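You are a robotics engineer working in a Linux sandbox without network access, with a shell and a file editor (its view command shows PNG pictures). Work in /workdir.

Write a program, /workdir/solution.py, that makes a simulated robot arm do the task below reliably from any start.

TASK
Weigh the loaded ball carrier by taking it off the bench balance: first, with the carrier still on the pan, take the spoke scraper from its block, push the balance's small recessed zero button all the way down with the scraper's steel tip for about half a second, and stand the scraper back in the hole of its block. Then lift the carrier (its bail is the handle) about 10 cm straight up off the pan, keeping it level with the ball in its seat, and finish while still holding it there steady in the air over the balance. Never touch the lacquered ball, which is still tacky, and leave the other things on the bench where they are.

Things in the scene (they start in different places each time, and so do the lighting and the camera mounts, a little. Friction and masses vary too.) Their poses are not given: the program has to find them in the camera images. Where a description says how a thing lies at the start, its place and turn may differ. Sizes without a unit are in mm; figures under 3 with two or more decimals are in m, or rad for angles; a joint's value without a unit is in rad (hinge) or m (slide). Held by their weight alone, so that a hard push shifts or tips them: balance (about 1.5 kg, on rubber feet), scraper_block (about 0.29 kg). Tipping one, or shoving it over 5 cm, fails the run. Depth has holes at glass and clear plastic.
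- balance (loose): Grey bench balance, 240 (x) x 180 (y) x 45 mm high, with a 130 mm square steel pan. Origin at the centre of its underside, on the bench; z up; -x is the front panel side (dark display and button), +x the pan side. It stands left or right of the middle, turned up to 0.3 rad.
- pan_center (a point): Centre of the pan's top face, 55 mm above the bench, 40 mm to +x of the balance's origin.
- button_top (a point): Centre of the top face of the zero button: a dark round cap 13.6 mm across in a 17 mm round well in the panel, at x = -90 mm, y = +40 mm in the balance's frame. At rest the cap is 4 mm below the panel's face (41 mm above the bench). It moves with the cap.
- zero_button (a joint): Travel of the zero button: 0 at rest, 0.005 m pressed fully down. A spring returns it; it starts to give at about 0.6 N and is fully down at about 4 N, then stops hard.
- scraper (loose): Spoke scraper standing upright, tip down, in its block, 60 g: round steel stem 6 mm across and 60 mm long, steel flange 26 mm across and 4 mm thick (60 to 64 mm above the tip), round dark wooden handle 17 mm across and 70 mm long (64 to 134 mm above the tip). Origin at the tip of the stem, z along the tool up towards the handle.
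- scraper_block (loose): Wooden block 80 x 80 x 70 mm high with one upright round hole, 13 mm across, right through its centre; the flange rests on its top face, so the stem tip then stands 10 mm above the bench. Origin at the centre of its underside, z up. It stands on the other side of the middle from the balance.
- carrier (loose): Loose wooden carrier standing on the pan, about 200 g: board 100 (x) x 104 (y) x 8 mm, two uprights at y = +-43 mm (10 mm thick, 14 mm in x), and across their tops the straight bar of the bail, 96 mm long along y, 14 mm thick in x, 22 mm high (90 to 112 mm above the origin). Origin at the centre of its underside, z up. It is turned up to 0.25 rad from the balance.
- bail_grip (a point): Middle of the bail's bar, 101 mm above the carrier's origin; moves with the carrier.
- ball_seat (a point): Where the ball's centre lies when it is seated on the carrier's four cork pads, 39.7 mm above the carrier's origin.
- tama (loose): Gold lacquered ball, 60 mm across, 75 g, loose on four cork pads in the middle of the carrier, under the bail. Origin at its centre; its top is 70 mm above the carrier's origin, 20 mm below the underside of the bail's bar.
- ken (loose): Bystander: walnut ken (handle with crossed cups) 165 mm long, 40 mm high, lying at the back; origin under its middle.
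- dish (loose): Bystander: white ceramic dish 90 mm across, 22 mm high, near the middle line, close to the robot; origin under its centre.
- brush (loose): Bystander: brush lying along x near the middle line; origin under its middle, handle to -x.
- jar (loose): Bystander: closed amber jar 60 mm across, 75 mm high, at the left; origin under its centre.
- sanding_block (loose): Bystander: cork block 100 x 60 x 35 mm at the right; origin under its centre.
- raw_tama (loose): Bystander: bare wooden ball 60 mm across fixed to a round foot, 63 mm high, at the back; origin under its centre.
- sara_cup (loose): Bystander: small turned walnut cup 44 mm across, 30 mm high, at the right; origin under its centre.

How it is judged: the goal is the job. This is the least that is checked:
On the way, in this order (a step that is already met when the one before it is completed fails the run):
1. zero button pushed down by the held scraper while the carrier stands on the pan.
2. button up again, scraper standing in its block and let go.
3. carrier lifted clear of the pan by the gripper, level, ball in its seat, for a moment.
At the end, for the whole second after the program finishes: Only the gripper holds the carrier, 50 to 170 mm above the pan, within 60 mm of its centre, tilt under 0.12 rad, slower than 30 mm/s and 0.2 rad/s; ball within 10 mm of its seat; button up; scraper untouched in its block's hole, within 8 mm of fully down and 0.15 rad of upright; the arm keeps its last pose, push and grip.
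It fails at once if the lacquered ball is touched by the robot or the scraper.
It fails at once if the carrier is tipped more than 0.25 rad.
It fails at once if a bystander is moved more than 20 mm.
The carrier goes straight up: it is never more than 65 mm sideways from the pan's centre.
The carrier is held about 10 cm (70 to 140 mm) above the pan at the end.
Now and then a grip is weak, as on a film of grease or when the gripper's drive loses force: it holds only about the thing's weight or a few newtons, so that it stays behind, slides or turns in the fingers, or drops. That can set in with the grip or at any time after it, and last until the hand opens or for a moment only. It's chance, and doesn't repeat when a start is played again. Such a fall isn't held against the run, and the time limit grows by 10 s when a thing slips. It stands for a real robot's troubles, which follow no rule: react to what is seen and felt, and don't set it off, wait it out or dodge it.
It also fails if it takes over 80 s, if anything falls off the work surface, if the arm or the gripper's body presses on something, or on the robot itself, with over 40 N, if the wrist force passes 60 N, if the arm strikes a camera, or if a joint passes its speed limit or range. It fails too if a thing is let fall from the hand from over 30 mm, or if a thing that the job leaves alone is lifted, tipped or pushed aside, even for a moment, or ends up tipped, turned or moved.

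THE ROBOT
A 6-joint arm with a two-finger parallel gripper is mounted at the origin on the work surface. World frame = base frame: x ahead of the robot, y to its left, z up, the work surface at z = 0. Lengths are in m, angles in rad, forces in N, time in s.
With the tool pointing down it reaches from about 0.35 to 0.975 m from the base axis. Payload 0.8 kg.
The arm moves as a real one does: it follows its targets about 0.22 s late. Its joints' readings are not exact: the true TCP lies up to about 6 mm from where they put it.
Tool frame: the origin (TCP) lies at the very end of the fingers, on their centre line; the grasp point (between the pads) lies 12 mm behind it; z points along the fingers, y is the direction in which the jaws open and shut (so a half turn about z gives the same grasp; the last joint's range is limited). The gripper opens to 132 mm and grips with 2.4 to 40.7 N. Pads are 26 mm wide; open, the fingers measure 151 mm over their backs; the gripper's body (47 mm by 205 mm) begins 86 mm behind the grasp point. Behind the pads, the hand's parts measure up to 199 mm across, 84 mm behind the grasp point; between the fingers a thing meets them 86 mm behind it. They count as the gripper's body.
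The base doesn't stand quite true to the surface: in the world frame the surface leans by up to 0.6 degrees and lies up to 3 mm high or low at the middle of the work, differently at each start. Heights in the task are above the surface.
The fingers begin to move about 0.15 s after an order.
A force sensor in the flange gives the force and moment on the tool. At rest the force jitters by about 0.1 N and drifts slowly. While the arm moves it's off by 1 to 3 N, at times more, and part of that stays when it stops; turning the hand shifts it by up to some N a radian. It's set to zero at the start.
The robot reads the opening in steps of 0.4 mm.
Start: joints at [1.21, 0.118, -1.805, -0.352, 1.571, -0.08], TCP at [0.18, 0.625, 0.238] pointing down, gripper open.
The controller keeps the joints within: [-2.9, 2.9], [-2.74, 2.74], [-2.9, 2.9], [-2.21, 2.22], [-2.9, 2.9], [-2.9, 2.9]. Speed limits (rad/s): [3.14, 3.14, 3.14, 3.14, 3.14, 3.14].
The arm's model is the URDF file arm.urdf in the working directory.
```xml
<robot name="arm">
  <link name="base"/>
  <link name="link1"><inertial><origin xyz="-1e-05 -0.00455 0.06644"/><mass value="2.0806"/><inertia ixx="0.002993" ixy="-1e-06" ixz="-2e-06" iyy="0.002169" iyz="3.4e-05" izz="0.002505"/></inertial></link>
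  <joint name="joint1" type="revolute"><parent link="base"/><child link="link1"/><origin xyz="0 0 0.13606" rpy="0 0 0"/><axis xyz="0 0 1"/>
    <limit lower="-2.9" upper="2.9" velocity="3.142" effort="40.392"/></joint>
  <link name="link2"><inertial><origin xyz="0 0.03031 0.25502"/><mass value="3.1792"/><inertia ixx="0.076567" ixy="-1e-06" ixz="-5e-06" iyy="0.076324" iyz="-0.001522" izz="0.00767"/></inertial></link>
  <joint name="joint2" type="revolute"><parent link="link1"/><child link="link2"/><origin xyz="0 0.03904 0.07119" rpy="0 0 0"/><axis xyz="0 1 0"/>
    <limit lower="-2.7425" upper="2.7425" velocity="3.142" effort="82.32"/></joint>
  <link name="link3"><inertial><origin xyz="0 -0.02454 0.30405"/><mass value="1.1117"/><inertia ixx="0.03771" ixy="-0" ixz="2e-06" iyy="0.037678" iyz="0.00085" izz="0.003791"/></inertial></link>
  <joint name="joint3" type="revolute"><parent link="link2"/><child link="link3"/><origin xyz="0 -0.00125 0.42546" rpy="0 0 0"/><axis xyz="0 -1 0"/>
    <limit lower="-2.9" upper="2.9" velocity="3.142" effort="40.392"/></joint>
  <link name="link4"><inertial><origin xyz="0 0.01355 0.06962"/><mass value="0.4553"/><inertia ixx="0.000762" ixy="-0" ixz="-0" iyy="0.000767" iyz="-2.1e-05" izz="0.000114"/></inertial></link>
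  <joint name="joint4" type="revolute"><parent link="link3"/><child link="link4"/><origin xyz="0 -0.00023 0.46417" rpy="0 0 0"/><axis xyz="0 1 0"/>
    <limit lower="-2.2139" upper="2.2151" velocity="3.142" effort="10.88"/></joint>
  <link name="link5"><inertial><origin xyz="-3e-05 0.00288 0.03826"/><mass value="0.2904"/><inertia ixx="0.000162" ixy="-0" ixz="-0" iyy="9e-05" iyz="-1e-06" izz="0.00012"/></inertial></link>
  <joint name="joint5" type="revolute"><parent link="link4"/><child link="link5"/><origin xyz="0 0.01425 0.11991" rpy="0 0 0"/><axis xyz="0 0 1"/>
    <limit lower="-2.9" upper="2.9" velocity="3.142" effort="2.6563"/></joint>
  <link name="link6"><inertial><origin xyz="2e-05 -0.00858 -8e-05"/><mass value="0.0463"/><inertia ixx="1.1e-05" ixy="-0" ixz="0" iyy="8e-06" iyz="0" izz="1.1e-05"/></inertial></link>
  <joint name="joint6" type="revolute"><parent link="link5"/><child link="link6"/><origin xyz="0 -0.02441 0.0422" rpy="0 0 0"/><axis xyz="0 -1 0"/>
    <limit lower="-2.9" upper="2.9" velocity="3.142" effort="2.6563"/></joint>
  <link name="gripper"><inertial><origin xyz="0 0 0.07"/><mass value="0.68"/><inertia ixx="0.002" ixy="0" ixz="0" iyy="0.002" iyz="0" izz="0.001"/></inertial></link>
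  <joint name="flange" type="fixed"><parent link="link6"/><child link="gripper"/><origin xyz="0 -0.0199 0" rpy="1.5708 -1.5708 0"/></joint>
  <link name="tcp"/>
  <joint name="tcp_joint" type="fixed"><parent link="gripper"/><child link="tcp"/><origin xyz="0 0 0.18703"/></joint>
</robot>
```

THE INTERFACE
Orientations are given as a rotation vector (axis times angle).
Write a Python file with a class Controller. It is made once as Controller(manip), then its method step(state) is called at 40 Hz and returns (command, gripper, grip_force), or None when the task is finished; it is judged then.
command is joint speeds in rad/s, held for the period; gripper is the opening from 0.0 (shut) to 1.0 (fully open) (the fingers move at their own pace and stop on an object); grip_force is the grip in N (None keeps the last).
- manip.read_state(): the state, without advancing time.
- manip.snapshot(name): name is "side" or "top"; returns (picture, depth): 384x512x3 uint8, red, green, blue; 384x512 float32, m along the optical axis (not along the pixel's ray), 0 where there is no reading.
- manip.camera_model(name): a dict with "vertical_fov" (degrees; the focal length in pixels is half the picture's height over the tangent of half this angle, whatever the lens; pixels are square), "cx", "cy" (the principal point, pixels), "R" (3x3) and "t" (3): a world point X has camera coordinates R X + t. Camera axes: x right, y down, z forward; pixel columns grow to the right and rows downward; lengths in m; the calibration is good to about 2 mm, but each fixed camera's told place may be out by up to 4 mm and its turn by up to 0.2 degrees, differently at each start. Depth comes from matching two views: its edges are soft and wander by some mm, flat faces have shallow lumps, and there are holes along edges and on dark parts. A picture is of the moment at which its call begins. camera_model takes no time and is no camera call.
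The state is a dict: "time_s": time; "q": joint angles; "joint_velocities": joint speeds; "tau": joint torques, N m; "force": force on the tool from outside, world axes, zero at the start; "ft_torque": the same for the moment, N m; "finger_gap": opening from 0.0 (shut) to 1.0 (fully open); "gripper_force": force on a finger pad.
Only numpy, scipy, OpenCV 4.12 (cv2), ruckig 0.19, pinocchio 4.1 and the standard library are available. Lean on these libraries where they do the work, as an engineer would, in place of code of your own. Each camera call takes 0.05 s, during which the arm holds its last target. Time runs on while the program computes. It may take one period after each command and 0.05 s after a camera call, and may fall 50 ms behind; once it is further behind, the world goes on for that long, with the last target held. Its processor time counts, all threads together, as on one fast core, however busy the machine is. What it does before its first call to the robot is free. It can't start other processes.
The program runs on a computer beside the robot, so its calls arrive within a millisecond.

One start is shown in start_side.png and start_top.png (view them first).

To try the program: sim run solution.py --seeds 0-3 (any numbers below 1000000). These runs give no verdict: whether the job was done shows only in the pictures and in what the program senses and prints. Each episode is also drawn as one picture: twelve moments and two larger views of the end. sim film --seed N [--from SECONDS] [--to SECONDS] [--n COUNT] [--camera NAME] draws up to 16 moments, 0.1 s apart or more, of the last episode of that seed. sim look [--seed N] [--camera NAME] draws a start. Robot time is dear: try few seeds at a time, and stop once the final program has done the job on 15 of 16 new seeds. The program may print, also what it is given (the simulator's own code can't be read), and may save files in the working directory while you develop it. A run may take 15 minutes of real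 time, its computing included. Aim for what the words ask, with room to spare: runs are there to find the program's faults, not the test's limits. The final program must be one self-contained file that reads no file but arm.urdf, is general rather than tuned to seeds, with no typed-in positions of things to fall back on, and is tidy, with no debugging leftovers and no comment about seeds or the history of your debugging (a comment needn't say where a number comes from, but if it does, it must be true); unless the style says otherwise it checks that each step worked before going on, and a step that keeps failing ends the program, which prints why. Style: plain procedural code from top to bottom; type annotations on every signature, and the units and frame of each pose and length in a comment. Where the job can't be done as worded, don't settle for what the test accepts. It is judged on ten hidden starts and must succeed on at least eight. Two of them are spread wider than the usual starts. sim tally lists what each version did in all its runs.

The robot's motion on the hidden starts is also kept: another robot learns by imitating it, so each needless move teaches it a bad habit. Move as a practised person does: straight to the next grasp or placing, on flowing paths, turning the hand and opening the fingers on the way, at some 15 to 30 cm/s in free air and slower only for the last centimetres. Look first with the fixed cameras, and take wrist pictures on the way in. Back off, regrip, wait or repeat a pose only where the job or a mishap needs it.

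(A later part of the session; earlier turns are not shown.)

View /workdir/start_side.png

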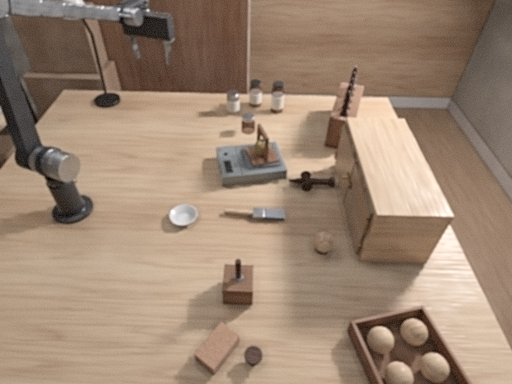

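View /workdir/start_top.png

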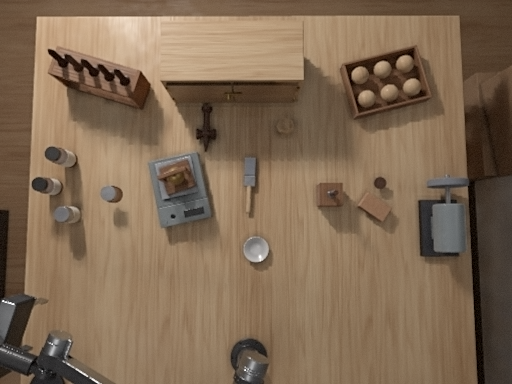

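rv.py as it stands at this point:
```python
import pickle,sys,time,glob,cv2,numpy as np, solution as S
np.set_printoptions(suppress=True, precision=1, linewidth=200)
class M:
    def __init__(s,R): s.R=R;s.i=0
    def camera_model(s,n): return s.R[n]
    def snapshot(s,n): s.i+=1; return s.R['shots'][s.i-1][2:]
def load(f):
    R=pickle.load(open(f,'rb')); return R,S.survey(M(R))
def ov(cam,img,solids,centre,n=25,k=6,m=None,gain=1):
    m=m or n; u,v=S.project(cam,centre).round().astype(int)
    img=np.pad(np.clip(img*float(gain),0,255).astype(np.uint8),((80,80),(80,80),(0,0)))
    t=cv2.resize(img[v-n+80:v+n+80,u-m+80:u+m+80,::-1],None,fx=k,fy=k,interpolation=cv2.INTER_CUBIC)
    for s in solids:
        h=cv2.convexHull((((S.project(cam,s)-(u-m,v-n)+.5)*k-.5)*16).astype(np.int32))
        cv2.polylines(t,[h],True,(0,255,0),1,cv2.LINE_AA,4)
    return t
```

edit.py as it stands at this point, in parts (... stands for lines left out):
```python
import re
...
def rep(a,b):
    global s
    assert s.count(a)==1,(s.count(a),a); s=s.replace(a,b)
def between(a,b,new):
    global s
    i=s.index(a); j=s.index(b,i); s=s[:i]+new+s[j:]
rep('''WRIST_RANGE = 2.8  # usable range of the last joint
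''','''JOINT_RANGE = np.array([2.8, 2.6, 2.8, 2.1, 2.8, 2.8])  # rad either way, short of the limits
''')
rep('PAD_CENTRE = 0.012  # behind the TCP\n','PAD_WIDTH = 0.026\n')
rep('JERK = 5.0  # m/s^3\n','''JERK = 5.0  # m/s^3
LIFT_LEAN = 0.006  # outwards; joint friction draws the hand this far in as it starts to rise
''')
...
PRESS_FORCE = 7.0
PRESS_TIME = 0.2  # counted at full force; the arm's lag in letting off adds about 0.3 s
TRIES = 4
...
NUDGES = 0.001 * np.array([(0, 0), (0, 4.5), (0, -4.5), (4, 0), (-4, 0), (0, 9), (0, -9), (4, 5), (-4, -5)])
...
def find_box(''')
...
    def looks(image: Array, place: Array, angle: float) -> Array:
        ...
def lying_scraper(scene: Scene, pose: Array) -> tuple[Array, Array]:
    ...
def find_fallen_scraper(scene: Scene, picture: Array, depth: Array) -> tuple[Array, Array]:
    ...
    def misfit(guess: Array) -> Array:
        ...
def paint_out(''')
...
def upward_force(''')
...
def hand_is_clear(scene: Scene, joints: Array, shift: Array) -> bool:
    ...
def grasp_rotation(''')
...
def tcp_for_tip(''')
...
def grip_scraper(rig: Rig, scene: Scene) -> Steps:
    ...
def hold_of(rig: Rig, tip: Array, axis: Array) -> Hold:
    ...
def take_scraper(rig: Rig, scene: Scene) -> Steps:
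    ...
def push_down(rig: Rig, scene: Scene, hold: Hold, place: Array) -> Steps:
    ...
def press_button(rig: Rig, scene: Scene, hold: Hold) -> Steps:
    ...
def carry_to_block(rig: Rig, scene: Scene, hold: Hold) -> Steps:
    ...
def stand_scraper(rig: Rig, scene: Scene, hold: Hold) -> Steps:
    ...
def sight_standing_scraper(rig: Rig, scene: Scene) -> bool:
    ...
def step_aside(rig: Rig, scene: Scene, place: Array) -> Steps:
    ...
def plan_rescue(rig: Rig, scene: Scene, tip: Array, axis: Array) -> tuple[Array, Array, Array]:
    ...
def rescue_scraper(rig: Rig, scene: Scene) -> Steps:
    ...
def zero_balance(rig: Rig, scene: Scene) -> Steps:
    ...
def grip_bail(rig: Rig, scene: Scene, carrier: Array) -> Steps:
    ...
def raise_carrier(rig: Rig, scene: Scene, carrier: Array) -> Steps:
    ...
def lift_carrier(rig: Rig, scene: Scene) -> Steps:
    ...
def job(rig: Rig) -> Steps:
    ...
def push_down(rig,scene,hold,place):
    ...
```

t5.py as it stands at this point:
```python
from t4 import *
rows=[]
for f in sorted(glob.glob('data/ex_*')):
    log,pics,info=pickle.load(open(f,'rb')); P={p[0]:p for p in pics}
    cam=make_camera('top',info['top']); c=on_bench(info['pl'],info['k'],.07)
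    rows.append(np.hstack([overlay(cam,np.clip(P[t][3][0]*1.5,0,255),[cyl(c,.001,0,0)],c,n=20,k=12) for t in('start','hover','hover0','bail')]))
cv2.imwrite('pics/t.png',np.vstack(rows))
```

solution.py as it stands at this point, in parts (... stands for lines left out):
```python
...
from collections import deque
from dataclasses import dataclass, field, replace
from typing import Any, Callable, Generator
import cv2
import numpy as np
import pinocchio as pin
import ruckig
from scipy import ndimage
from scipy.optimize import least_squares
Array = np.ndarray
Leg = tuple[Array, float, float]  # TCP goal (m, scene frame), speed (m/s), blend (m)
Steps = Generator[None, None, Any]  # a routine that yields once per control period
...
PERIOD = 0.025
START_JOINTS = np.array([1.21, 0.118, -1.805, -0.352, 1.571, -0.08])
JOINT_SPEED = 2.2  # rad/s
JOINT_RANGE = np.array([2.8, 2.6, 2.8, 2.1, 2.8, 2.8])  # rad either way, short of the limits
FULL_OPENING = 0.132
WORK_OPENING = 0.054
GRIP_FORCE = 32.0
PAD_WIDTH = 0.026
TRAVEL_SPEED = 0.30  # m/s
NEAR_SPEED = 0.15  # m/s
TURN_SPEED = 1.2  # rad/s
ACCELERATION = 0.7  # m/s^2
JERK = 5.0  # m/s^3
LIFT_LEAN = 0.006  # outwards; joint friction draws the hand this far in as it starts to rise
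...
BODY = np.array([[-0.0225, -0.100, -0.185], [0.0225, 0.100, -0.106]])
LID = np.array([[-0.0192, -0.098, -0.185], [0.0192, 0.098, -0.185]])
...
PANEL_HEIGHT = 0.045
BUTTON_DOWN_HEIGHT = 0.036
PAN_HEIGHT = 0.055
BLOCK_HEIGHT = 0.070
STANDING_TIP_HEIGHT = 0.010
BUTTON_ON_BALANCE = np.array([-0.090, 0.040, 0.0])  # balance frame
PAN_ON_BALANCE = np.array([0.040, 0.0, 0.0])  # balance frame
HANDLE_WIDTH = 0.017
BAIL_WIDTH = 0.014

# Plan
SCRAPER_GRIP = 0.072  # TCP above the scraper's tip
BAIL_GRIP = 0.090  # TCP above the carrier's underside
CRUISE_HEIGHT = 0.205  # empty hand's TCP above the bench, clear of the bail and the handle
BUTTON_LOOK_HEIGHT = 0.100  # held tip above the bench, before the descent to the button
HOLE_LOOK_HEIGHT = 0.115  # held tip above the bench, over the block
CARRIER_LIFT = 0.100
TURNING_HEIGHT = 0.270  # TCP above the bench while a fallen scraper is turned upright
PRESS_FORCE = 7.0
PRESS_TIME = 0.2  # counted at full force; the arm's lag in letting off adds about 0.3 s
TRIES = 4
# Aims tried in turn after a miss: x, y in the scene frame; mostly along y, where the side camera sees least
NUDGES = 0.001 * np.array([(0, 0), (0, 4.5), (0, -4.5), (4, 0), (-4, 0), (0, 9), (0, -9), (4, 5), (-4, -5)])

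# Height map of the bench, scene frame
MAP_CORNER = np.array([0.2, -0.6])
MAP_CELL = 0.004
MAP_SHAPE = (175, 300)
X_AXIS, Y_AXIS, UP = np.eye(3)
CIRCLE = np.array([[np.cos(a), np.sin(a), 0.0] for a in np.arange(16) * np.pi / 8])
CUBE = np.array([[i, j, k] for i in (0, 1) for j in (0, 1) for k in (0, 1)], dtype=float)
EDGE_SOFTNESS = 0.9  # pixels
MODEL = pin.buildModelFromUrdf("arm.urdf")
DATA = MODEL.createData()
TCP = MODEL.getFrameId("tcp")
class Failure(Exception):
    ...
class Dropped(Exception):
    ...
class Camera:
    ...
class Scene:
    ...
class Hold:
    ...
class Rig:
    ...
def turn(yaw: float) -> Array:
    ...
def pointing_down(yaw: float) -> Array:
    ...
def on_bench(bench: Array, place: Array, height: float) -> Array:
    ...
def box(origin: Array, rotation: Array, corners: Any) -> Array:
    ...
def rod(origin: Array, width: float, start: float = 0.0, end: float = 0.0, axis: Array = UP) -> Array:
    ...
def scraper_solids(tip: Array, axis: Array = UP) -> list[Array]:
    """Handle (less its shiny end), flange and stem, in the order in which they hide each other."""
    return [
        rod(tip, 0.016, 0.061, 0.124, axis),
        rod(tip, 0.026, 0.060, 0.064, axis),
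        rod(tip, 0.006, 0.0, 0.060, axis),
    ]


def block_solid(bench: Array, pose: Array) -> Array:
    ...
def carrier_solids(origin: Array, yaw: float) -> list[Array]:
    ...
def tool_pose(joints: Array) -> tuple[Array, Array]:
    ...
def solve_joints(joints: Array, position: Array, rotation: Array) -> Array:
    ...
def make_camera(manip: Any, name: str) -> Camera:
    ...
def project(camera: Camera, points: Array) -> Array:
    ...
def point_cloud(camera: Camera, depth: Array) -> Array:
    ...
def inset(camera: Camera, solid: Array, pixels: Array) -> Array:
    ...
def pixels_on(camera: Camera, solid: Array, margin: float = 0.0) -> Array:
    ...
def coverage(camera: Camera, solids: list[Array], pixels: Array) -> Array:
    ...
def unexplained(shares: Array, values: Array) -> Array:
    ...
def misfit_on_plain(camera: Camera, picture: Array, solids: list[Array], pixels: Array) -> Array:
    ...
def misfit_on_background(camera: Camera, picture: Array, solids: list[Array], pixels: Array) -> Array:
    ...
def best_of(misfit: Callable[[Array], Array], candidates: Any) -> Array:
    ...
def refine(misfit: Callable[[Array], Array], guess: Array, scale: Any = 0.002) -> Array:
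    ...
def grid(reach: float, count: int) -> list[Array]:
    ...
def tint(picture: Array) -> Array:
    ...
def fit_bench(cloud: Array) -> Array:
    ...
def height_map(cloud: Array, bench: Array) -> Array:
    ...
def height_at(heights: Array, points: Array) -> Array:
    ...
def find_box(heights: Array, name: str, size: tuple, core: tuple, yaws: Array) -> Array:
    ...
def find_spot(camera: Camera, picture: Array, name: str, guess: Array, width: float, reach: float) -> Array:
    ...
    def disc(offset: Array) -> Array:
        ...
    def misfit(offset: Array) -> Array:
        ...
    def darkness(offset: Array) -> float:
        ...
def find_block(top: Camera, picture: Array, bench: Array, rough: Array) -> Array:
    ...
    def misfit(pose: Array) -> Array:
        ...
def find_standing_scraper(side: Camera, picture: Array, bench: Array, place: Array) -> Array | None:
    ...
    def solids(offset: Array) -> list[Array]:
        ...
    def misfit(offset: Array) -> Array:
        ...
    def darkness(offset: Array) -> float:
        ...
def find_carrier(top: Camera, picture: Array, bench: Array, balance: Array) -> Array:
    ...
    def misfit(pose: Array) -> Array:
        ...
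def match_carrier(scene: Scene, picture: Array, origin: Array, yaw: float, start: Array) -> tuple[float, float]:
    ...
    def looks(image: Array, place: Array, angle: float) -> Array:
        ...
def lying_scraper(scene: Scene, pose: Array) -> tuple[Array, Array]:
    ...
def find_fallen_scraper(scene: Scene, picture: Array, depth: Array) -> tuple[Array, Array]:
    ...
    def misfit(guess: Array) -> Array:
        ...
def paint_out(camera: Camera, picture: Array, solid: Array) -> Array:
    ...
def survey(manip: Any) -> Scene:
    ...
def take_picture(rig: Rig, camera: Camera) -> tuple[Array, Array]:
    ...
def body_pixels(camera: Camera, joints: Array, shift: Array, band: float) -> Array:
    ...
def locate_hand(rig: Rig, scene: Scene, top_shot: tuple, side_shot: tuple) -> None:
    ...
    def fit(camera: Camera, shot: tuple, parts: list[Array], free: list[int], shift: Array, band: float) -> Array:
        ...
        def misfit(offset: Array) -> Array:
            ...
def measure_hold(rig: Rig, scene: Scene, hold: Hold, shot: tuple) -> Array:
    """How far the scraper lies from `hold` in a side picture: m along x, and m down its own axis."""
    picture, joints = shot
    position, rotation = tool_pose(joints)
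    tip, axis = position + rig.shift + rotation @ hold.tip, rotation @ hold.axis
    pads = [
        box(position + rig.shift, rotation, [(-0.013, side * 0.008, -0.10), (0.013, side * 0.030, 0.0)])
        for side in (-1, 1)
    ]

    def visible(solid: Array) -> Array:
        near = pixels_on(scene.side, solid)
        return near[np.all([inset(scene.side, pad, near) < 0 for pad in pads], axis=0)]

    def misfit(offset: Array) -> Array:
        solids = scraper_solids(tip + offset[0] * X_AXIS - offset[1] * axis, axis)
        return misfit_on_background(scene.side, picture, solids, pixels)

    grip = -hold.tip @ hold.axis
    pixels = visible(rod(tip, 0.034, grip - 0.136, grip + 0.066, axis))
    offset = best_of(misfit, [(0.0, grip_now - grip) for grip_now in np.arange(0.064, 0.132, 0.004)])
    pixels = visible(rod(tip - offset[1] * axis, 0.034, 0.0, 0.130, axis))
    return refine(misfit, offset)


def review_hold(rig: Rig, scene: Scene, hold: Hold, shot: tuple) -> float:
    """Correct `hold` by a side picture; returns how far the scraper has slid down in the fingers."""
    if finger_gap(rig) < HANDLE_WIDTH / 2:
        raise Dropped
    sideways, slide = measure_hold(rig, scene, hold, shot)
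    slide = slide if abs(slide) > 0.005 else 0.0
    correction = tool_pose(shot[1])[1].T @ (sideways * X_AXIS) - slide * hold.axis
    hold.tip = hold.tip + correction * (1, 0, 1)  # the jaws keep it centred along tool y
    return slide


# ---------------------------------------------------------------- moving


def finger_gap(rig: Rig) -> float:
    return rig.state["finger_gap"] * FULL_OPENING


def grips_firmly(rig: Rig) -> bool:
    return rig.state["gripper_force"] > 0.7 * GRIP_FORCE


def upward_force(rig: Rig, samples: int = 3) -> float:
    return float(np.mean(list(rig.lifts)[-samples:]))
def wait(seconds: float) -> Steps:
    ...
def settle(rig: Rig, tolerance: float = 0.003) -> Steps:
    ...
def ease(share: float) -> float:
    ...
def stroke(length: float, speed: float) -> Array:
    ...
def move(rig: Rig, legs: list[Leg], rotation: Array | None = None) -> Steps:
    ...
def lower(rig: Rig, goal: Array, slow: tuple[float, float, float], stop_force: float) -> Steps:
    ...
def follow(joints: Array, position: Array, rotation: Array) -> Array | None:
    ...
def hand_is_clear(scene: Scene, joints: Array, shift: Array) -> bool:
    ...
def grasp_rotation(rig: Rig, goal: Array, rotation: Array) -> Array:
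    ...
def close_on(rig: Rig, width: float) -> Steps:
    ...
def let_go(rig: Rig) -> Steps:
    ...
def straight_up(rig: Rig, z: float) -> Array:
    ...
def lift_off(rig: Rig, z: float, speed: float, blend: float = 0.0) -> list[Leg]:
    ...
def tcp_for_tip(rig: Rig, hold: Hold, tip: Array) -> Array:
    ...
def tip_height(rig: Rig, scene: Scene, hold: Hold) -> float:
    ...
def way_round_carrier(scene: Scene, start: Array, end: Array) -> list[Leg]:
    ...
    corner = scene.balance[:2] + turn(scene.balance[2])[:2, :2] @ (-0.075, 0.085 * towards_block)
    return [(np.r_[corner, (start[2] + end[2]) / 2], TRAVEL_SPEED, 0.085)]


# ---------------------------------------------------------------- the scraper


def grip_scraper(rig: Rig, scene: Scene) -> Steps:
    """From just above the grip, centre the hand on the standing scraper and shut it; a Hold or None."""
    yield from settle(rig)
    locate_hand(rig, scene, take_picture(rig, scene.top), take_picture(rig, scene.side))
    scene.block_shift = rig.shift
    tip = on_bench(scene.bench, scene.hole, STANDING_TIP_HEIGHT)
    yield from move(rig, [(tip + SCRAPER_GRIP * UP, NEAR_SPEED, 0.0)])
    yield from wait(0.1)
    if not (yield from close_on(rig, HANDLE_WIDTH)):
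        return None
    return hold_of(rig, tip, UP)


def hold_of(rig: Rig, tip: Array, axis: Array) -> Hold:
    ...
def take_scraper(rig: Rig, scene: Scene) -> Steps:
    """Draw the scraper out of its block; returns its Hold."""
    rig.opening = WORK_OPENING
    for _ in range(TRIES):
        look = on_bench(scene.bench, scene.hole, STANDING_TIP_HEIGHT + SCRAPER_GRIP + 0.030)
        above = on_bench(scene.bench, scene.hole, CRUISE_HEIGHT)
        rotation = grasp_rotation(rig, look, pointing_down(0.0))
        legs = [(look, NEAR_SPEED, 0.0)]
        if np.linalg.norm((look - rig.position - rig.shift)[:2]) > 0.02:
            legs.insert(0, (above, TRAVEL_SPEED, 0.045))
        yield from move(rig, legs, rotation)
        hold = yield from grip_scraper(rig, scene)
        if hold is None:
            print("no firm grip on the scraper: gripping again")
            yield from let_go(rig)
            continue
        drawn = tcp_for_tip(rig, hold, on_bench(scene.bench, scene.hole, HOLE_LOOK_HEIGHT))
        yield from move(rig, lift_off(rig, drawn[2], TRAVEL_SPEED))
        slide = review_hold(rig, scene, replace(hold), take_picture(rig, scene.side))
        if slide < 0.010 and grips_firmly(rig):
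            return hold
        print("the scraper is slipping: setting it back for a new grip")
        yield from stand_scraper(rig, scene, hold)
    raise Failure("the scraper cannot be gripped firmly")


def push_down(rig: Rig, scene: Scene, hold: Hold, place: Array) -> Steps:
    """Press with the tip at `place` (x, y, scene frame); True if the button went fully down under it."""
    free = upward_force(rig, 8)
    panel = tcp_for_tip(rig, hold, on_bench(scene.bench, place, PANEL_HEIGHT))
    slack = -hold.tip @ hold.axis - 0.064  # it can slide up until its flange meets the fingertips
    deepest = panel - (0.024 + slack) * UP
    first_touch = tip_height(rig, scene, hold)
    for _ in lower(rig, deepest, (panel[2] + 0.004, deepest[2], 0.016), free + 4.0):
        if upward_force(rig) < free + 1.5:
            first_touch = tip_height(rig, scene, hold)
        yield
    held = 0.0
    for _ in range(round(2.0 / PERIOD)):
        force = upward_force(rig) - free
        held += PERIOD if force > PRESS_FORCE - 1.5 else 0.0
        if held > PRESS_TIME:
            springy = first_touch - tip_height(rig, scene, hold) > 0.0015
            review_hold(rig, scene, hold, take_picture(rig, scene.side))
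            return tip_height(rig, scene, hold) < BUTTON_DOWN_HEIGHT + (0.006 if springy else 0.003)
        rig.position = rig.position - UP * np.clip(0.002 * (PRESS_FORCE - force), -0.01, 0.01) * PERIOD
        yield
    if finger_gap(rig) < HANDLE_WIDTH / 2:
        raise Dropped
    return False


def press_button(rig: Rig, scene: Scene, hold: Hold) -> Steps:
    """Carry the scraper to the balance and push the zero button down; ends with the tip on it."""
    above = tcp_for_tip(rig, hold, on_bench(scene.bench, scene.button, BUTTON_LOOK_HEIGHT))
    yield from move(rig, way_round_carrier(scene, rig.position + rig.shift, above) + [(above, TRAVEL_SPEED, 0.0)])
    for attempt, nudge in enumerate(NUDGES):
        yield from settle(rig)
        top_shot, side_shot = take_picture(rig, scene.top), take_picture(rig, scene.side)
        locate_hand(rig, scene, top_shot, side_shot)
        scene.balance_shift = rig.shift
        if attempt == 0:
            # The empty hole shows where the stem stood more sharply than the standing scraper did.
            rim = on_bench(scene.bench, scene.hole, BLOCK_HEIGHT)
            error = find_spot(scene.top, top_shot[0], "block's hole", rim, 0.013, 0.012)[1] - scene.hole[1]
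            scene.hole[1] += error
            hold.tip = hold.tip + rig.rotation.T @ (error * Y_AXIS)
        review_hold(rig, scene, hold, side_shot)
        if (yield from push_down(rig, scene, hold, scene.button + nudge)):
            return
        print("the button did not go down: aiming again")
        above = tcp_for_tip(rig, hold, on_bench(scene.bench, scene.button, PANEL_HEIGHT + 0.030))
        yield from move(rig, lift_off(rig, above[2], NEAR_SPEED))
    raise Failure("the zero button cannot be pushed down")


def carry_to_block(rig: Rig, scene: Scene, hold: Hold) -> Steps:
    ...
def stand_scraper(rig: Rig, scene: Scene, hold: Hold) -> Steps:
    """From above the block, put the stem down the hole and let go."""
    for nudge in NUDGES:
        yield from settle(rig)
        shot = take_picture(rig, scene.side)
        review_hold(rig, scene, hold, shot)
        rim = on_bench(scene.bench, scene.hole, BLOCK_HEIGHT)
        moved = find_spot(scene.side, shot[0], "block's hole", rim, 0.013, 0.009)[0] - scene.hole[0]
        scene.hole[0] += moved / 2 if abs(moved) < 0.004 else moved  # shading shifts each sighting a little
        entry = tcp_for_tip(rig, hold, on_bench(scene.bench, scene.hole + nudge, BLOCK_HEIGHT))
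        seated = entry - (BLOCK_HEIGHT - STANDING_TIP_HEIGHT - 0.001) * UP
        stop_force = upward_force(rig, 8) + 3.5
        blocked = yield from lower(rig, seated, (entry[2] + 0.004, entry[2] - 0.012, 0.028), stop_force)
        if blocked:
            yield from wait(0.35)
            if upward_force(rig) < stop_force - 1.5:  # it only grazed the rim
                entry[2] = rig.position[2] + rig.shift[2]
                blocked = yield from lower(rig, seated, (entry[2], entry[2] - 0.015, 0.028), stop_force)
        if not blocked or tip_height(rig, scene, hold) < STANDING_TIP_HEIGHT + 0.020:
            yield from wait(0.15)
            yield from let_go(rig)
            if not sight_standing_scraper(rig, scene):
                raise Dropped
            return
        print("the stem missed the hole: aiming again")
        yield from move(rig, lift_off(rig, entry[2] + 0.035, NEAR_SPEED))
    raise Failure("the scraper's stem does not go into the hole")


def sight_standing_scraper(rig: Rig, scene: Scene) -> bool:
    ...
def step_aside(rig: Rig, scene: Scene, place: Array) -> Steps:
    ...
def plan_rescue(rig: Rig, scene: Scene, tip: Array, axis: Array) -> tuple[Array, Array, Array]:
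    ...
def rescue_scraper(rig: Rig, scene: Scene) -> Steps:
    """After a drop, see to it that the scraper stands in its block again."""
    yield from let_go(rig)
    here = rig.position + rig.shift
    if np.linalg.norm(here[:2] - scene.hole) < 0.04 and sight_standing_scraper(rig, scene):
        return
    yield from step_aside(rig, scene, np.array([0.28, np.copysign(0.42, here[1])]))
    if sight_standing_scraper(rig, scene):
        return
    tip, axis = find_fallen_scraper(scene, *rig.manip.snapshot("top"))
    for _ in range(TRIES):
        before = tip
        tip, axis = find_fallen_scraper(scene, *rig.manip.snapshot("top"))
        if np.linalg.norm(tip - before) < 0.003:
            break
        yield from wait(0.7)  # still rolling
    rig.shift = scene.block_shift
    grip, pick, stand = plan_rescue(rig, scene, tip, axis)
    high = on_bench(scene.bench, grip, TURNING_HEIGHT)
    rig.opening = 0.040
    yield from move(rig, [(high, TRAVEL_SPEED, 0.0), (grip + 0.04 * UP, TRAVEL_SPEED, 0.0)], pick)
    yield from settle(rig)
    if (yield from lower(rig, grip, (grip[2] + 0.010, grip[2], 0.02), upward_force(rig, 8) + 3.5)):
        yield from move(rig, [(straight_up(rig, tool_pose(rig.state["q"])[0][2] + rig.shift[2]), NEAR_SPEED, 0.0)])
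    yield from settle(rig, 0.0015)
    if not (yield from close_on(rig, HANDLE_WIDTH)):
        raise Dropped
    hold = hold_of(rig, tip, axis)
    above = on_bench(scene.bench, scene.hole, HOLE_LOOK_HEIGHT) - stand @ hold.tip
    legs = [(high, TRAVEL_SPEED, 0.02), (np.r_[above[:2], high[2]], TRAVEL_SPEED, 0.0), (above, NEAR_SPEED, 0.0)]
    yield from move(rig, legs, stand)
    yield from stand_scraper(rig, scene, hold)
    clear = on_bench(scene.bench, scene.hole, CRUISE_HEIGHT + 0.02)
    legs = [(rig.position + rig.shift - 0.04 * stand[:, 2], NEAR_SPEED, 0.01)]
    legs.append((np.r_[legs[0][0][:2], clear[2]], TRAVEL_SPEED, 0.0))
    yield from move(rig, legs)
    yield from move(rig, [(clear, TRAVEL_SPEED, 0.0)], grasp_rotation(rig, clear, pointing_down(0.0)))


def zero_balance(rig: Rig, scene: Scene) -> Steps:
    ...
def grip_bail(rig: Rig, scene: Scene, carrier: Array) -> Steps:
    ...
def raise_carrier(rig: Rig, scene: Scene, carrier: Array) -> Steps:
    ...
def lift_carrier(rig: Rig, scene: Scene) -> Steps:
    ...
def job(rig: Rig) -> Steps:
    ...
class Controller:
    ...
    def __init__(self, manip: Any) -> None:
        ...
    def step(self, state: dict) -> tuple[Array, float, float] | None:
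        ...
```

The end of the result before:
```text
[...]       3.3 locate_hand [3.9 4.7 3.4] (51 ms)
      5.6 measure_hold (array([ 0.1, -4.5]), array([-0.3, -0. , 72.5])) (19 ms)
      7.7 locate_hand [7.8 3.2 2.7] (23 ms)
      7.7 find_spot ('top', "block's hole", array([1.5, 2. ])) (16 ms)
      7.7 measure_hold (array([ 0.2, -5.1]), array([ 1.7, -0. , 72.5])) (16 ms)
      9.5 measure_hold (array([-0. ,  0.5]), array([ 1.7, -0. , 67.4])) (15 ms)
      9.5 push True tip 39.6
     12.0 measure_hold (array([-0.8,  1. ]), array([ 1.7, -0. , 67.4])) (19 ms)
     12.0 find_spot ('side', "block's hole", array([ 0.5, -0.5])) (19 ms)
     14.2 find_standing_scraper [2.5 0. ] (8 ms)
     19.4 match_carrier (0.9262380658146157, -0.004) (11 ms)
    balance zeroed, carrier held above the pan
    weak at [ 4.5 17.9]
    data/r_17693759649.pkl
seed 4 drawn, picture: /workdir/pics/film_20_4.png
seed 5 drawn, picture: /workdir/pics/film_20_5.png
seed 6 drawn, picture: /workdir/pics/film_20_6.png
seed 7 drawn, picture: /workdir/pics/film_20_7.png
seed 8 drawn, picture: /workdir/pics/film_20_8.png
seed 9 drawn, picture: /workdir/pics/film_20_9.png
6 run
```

```bash
cd /workdir; cat > edit2.py <<'E'
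exec(open('edit.py').read().split("rep('''WRIST")[0])
rep('0.061, 0.124','0.061, 0.126')
rep('SCRAPER_GRIP = 0.072','SCRAPER_GRIP = 0.074')
rep('BAIL_WIDTH = 0.014\n','FLANGE_TOP = 0.064  # above the scraper\'s tip\nBAIL_WIDTH = 0.014\n')
rep('np.arange(0.064, 0.132, 0.004)','np.arange(FLANGE_TOP, 0.132, 0.004)')
rep('PRESS_TIME = 0.2 ','PRESS_TIME = 0.3 ')
between('def review_hold(','# ---------------------------------------------------------------- moving','''def review_hold(rig: Rig, scene: Scene, hold: Hold, shot: tuple) -> float:
    """Correct `hold` by a side picture; returns how far the scraper was found to lie lower."""
    require_scraper(rig)
    sideways, slide = measure_hold(rig, scene, hold, shot)
    slide = slide if abs(slide) > 0.003 else 0.0
    correction = tool_pose(shot[1])[1].T @ (sideways * X_AXIS) - slide * hold.axis
    hold.tip = hold.tip + correction * (1, 0, 1)  # the jaws keep it centred along tool y
    return slide


''')
rep('''def grips_firmly(''','''def require_scraper(rig: Rig) -> None:
    if finger_gap(rig) < HANDLE_WIDTH / 2:
        raise Dropped


def grips_firmly(''')
rep('''    scene.block_shift = rig.shift
    tip = on_bench(scene.bench, scene.hole, STANDING_TIP_HEIGHT)
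    yield from move(rig, [(tip + SCRAPER_GRIP * UP,''','''    scene.block_shift = rig.shift
    tip = on_bench(scene.bench, scene.hole, STANDING_TIP_HEIGHT)
    yield from move(rig, [(tip + grip * UP,''')
rep('def grip_scraper(rig: Rig, scene: Scene)','def grip_scraper(rig: Rig, scene: Scene, grip: float)')
rep('"""From just above the grip, centre the hand on the standing scraper and shut it; a Hold or None."""','"""Centre the hand on the standing scraper and shut it `grip` m above the tip; a Hold or None."""')
rep('''    for _ in range(TRIES):
        look = on_bench''','''    grip = SCRAPER_GRIP
    for _ in range(TRIES):
        look = on_bench''')
rep('''grip_scraper(rig, scene)
        if hold is None:
            print("no firm grip on the scraper: gripping again")
''','''grip_scraper(rig, scene, grip)
        if hold is None:
            print("no firm grip on the scraper: gripping again")
            grip += 0.007 if finger_gap(rig) > HANDLE_WIDTH + 0.004 else 0.0  # the fingers met the flange
''')
rep('''        slide = review_hold(rig, scene, replace(hold), take_picture(rig, scene.side))
        if slide < 0.010 and grips_firmly(rig):
''','''        slide = review_hold(rig, scene, hold, take_picture(rig, scene.side))
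        if slide < 0.0:  # it cannot have slid upwards, so the hand stood that much lower than it seemed
            rig.shift = scene.block_shift = rig.shift + slide * UP
        if slide < 0.010 and grips_firmly(rig):
''')
between('def push_down(','def press_button','''def push_down(rig: Rig, scene: Scene, hold: Hold, place: Array) -> Steps:
    """Press with the tip at `place` (x, y, scene frame); True if the button went fully down under it."""
    free = upward_force(rig, 8)
    panel = tcp_for_tip(rig, hold, on_bench(scene.bench, place, PANEL_HEIGHT))
    slack = -hold.tip @ hold.axis - FLANGE_TOP  # it can slide up until its flange meets the fingertips
    deepest = panel - (0.024 + slack) * UP
    first_touch = tip_height(rig, scene, hold)
    for _ in lower(rig, deepest, (panel[2] + 0.003, deepest[2], 0.016), free + 4.0):
        if upward_force(rig) < free + 1.5:
            first_touch = tip_height(rig, scene, hold)
        yield
    held = 0.0
    for _ in range(round(2.0 / PERIOD)):
        require_scraper(rig)
        force = upward_force(rig) - free
        held += PERIOD if force > PRESS_FORCE - 1.5 else 0.0
        if held > PRESS_TIME:
            stop = tip_height(rig, scene, hold)
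            gave_like_spring = 0.0015 < first_touch - stop < 0.006 and stop < PANEL_HEIGHT
            surely_in_well = stop + slack < (PANEL_HEIGHT + BUTTON_DOWN_HEIGHT) / 2
            return gave_like_spring or surely_in_well
        rig.position = rig.position - UP * np.clip(0.002 * (PRESS_FORCE - force), -0.01, 0.01) * PERIOD
        yield
    return False


''')
rep('STANDING_TIP_HEIGHT - 0.001) * UP','STANDING_TIP_HEIGHT - 0.002) * UP')
open('solution.py','w').write(s)
E
python3 edit2.py; cat > pl.py <<'E'
from rv import *
fs=sys.argv[1:]; img=np.full((300*len(fs),1900,3),255,np.uint8)
for j,f in enumerate(fs):
    L=pickle.load(open(f,'rb'))['log']; t=np.array([l['time_s'] for l in L]); P=np.array([S.tool_pose(l['q'])[0] for l in L])
    v=np.linalg.norm(np.gradient(P,t,axis=0),axis=1); F=np.array([l['force'][2] for l in L]); y0=270+300*j; k=1880/t[-1]
    cv2.line(img,(0,y0),(1900,y0),(200,200,200))
    for x in range(int(t[-1])): cv2.putText(img,str(x),(int(x*k),y0+22),0,.4,(0,0,0))
    for y,c in((v*700,(255,0,0)),(P[:,2]*900,(0,0,0)),(F*10,(0,0,255)),(np.array([l['gripper_force'] for l in L]),(0,160,0))):
        cv2.polylines(img,[np.c_[t*k,y0-y].astype(np.int32)],False,c,1,cv2.LINE_AA)
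    i=next(i for i in range(len(t)) if t[i]>8 and F[i-2:i+1].mean()>3.3); 
    print(f,'press z/F',[('%.1f'%((P[n,2]-P[i+10,2])*1000),'%.1f'%F[n-2:n+1].mean()) for n in range(i-21,i+10,3)],'t>4.5N',t[(F>4.5)&(abs(t-t[i])<2)][[0,-1]]*100)
    i=next(i for i,l in enumerate(L) if l['gripper_force']>20)
    P0,Q0=S.tool_pose(L[i+3]['q']); r=P0[:2]/np.linalg.norm(P0[:2]); out=[]
    for l in L[i+9:i+42:3]:
        p,Q=S.tool_pose(l['q']); d=p+Q[:,2]*.04-P0-Q0[:,2]*.04
        out.append('%d:%.1f'%(d[2]*1000,d[:2]@r*1000))
    print('   lift',*out)
cv2.imwrite('pics/t.png',img)
E
python3 pl.py data/r_*
```

View /workdir/pics/t.png

View /workdir/pics/film_20_7.png

```text
data/r_17649899476.pkl press z/F [('9.6', '0.2'), ('7.8', '-0.0'), ('6.5', '0.4'), ('5.3', '1.2'), ('4.3', '1.8'), ('3.2', '2.9'), ('2.1', '3.1'), ('1.1', '3.6'), ('0.5', '5.5'), ('0.2', '9.0'), ('0.0', '10.7')] t>4.5N [ 953.3 1013.3]
   lift 0:0.0 0:0.0 0:-0.7 0:-3.0 6:-3.8 19:-0.9 34:0.7 49:1.2 64:2.0 76:2.6 85:2.6
data/r_17650046872.pkl press z/F [('10.2', '-0.5'), ('8.1', '-0.5'), ('6.3', '-0.2'), ('5.0', '0.5'), ('3.8', '0.8'), ('2.8', '1.9'), ('1.6', '2.4'), ('0.6', '3.9'), ('0.4', '6.8'), ('0.2', '10.0'), ('0.0', '11.5')] t>4.5N [ 935. 1000.]
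   lift 0:0.1 0:0.1 0:-0.6 0:-2.2 4:-3.8 18:-0.9 34:1.7 49:2.2 64:2.7 76:3.4 86:3.5
data/r_17652871911.pkl press z/F [('7.6', '-0.7'), ('6.3', '-1.2'), ('5.3', '-0.5'), ('4.5', '0.2'), ('3.4', '0.5'), ('2.5', '1.6'), ('1.4', '2.4'), ('0.5', '3.7'), ('0.3', '5.8'), ('0.1', '7.8'), ('0.0', '9.0')] t>4.5N [1103.3 1168.3]
   lift 0:0.1 0:0.1 0:-0.6 0:-3.4 7:-3.9 20:-1.0 34:0.2 49:0.8 64:1.6 76:2.2 85:2.3
data/r_17653961116.pkl press z/F [('9.7', '0.2'), ('8.2', '-0.1'), ('6.9', '0.1'), ('5.6', '0.5'), ('4.8', '1.6'), ('3.7', '2.1'), ('2.7', '2.5'), ('1.6', '3.5'), ('0.5', '4.6'), ('0.3', '7.0'), ('0.0', '10.0')] t>4.5N [1094.2 1159.2]
   lift 0:0.1 0:0.1 0:-0.7 0:-2.6 5:-4.4 19:-1.1 35:1.4 50:1.8 64:2.3 76:3.0 86:3.1
data/r_17693759649.pkl press z/F [('10.1', '-0.7'), ('8.1', '-0.2'), ('6.5', '-0.5'), ('5.3', '-0.4'), ('4.3', '0.1'), ('3.2', '0.9'), ('2.1', '2.3'), ('1.0', '3.6'), ('0.4', '4.9'), ('0.2', '7.1'), ('0.0', '8.6')] t>4.5N [926.7 986.7]
   lift 0:-0.0 0:-0.0 0:-0.7 0:-3.2 6:-3.9 20:-0.9 34:0.5 49:0.9 64:1.8 76:2.4 85:2.4
data/r_17699586752.pkl press z/F [('7.7', '-0.3'), ('6.4', '-0.7'), ('5.4', '-0.6'), ('4.4', '0.0'), ('3.3', '1.0'), ('2.3', '2.0'), ('1.2', '2.2'), ('0.6', '3.9'), ('0.3', '7.3'), ('0.1', '10.1'), ('-0.0', '10.5')] t>4.5N [1119.2 1179.2]
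   lift 0:-0.0 0:-0.0 0:-0.7 0:-3.6 7:-3.7 20:-1.1 34:0.0 49:0.6 64:1.5 76:2.1 85:2.1
```

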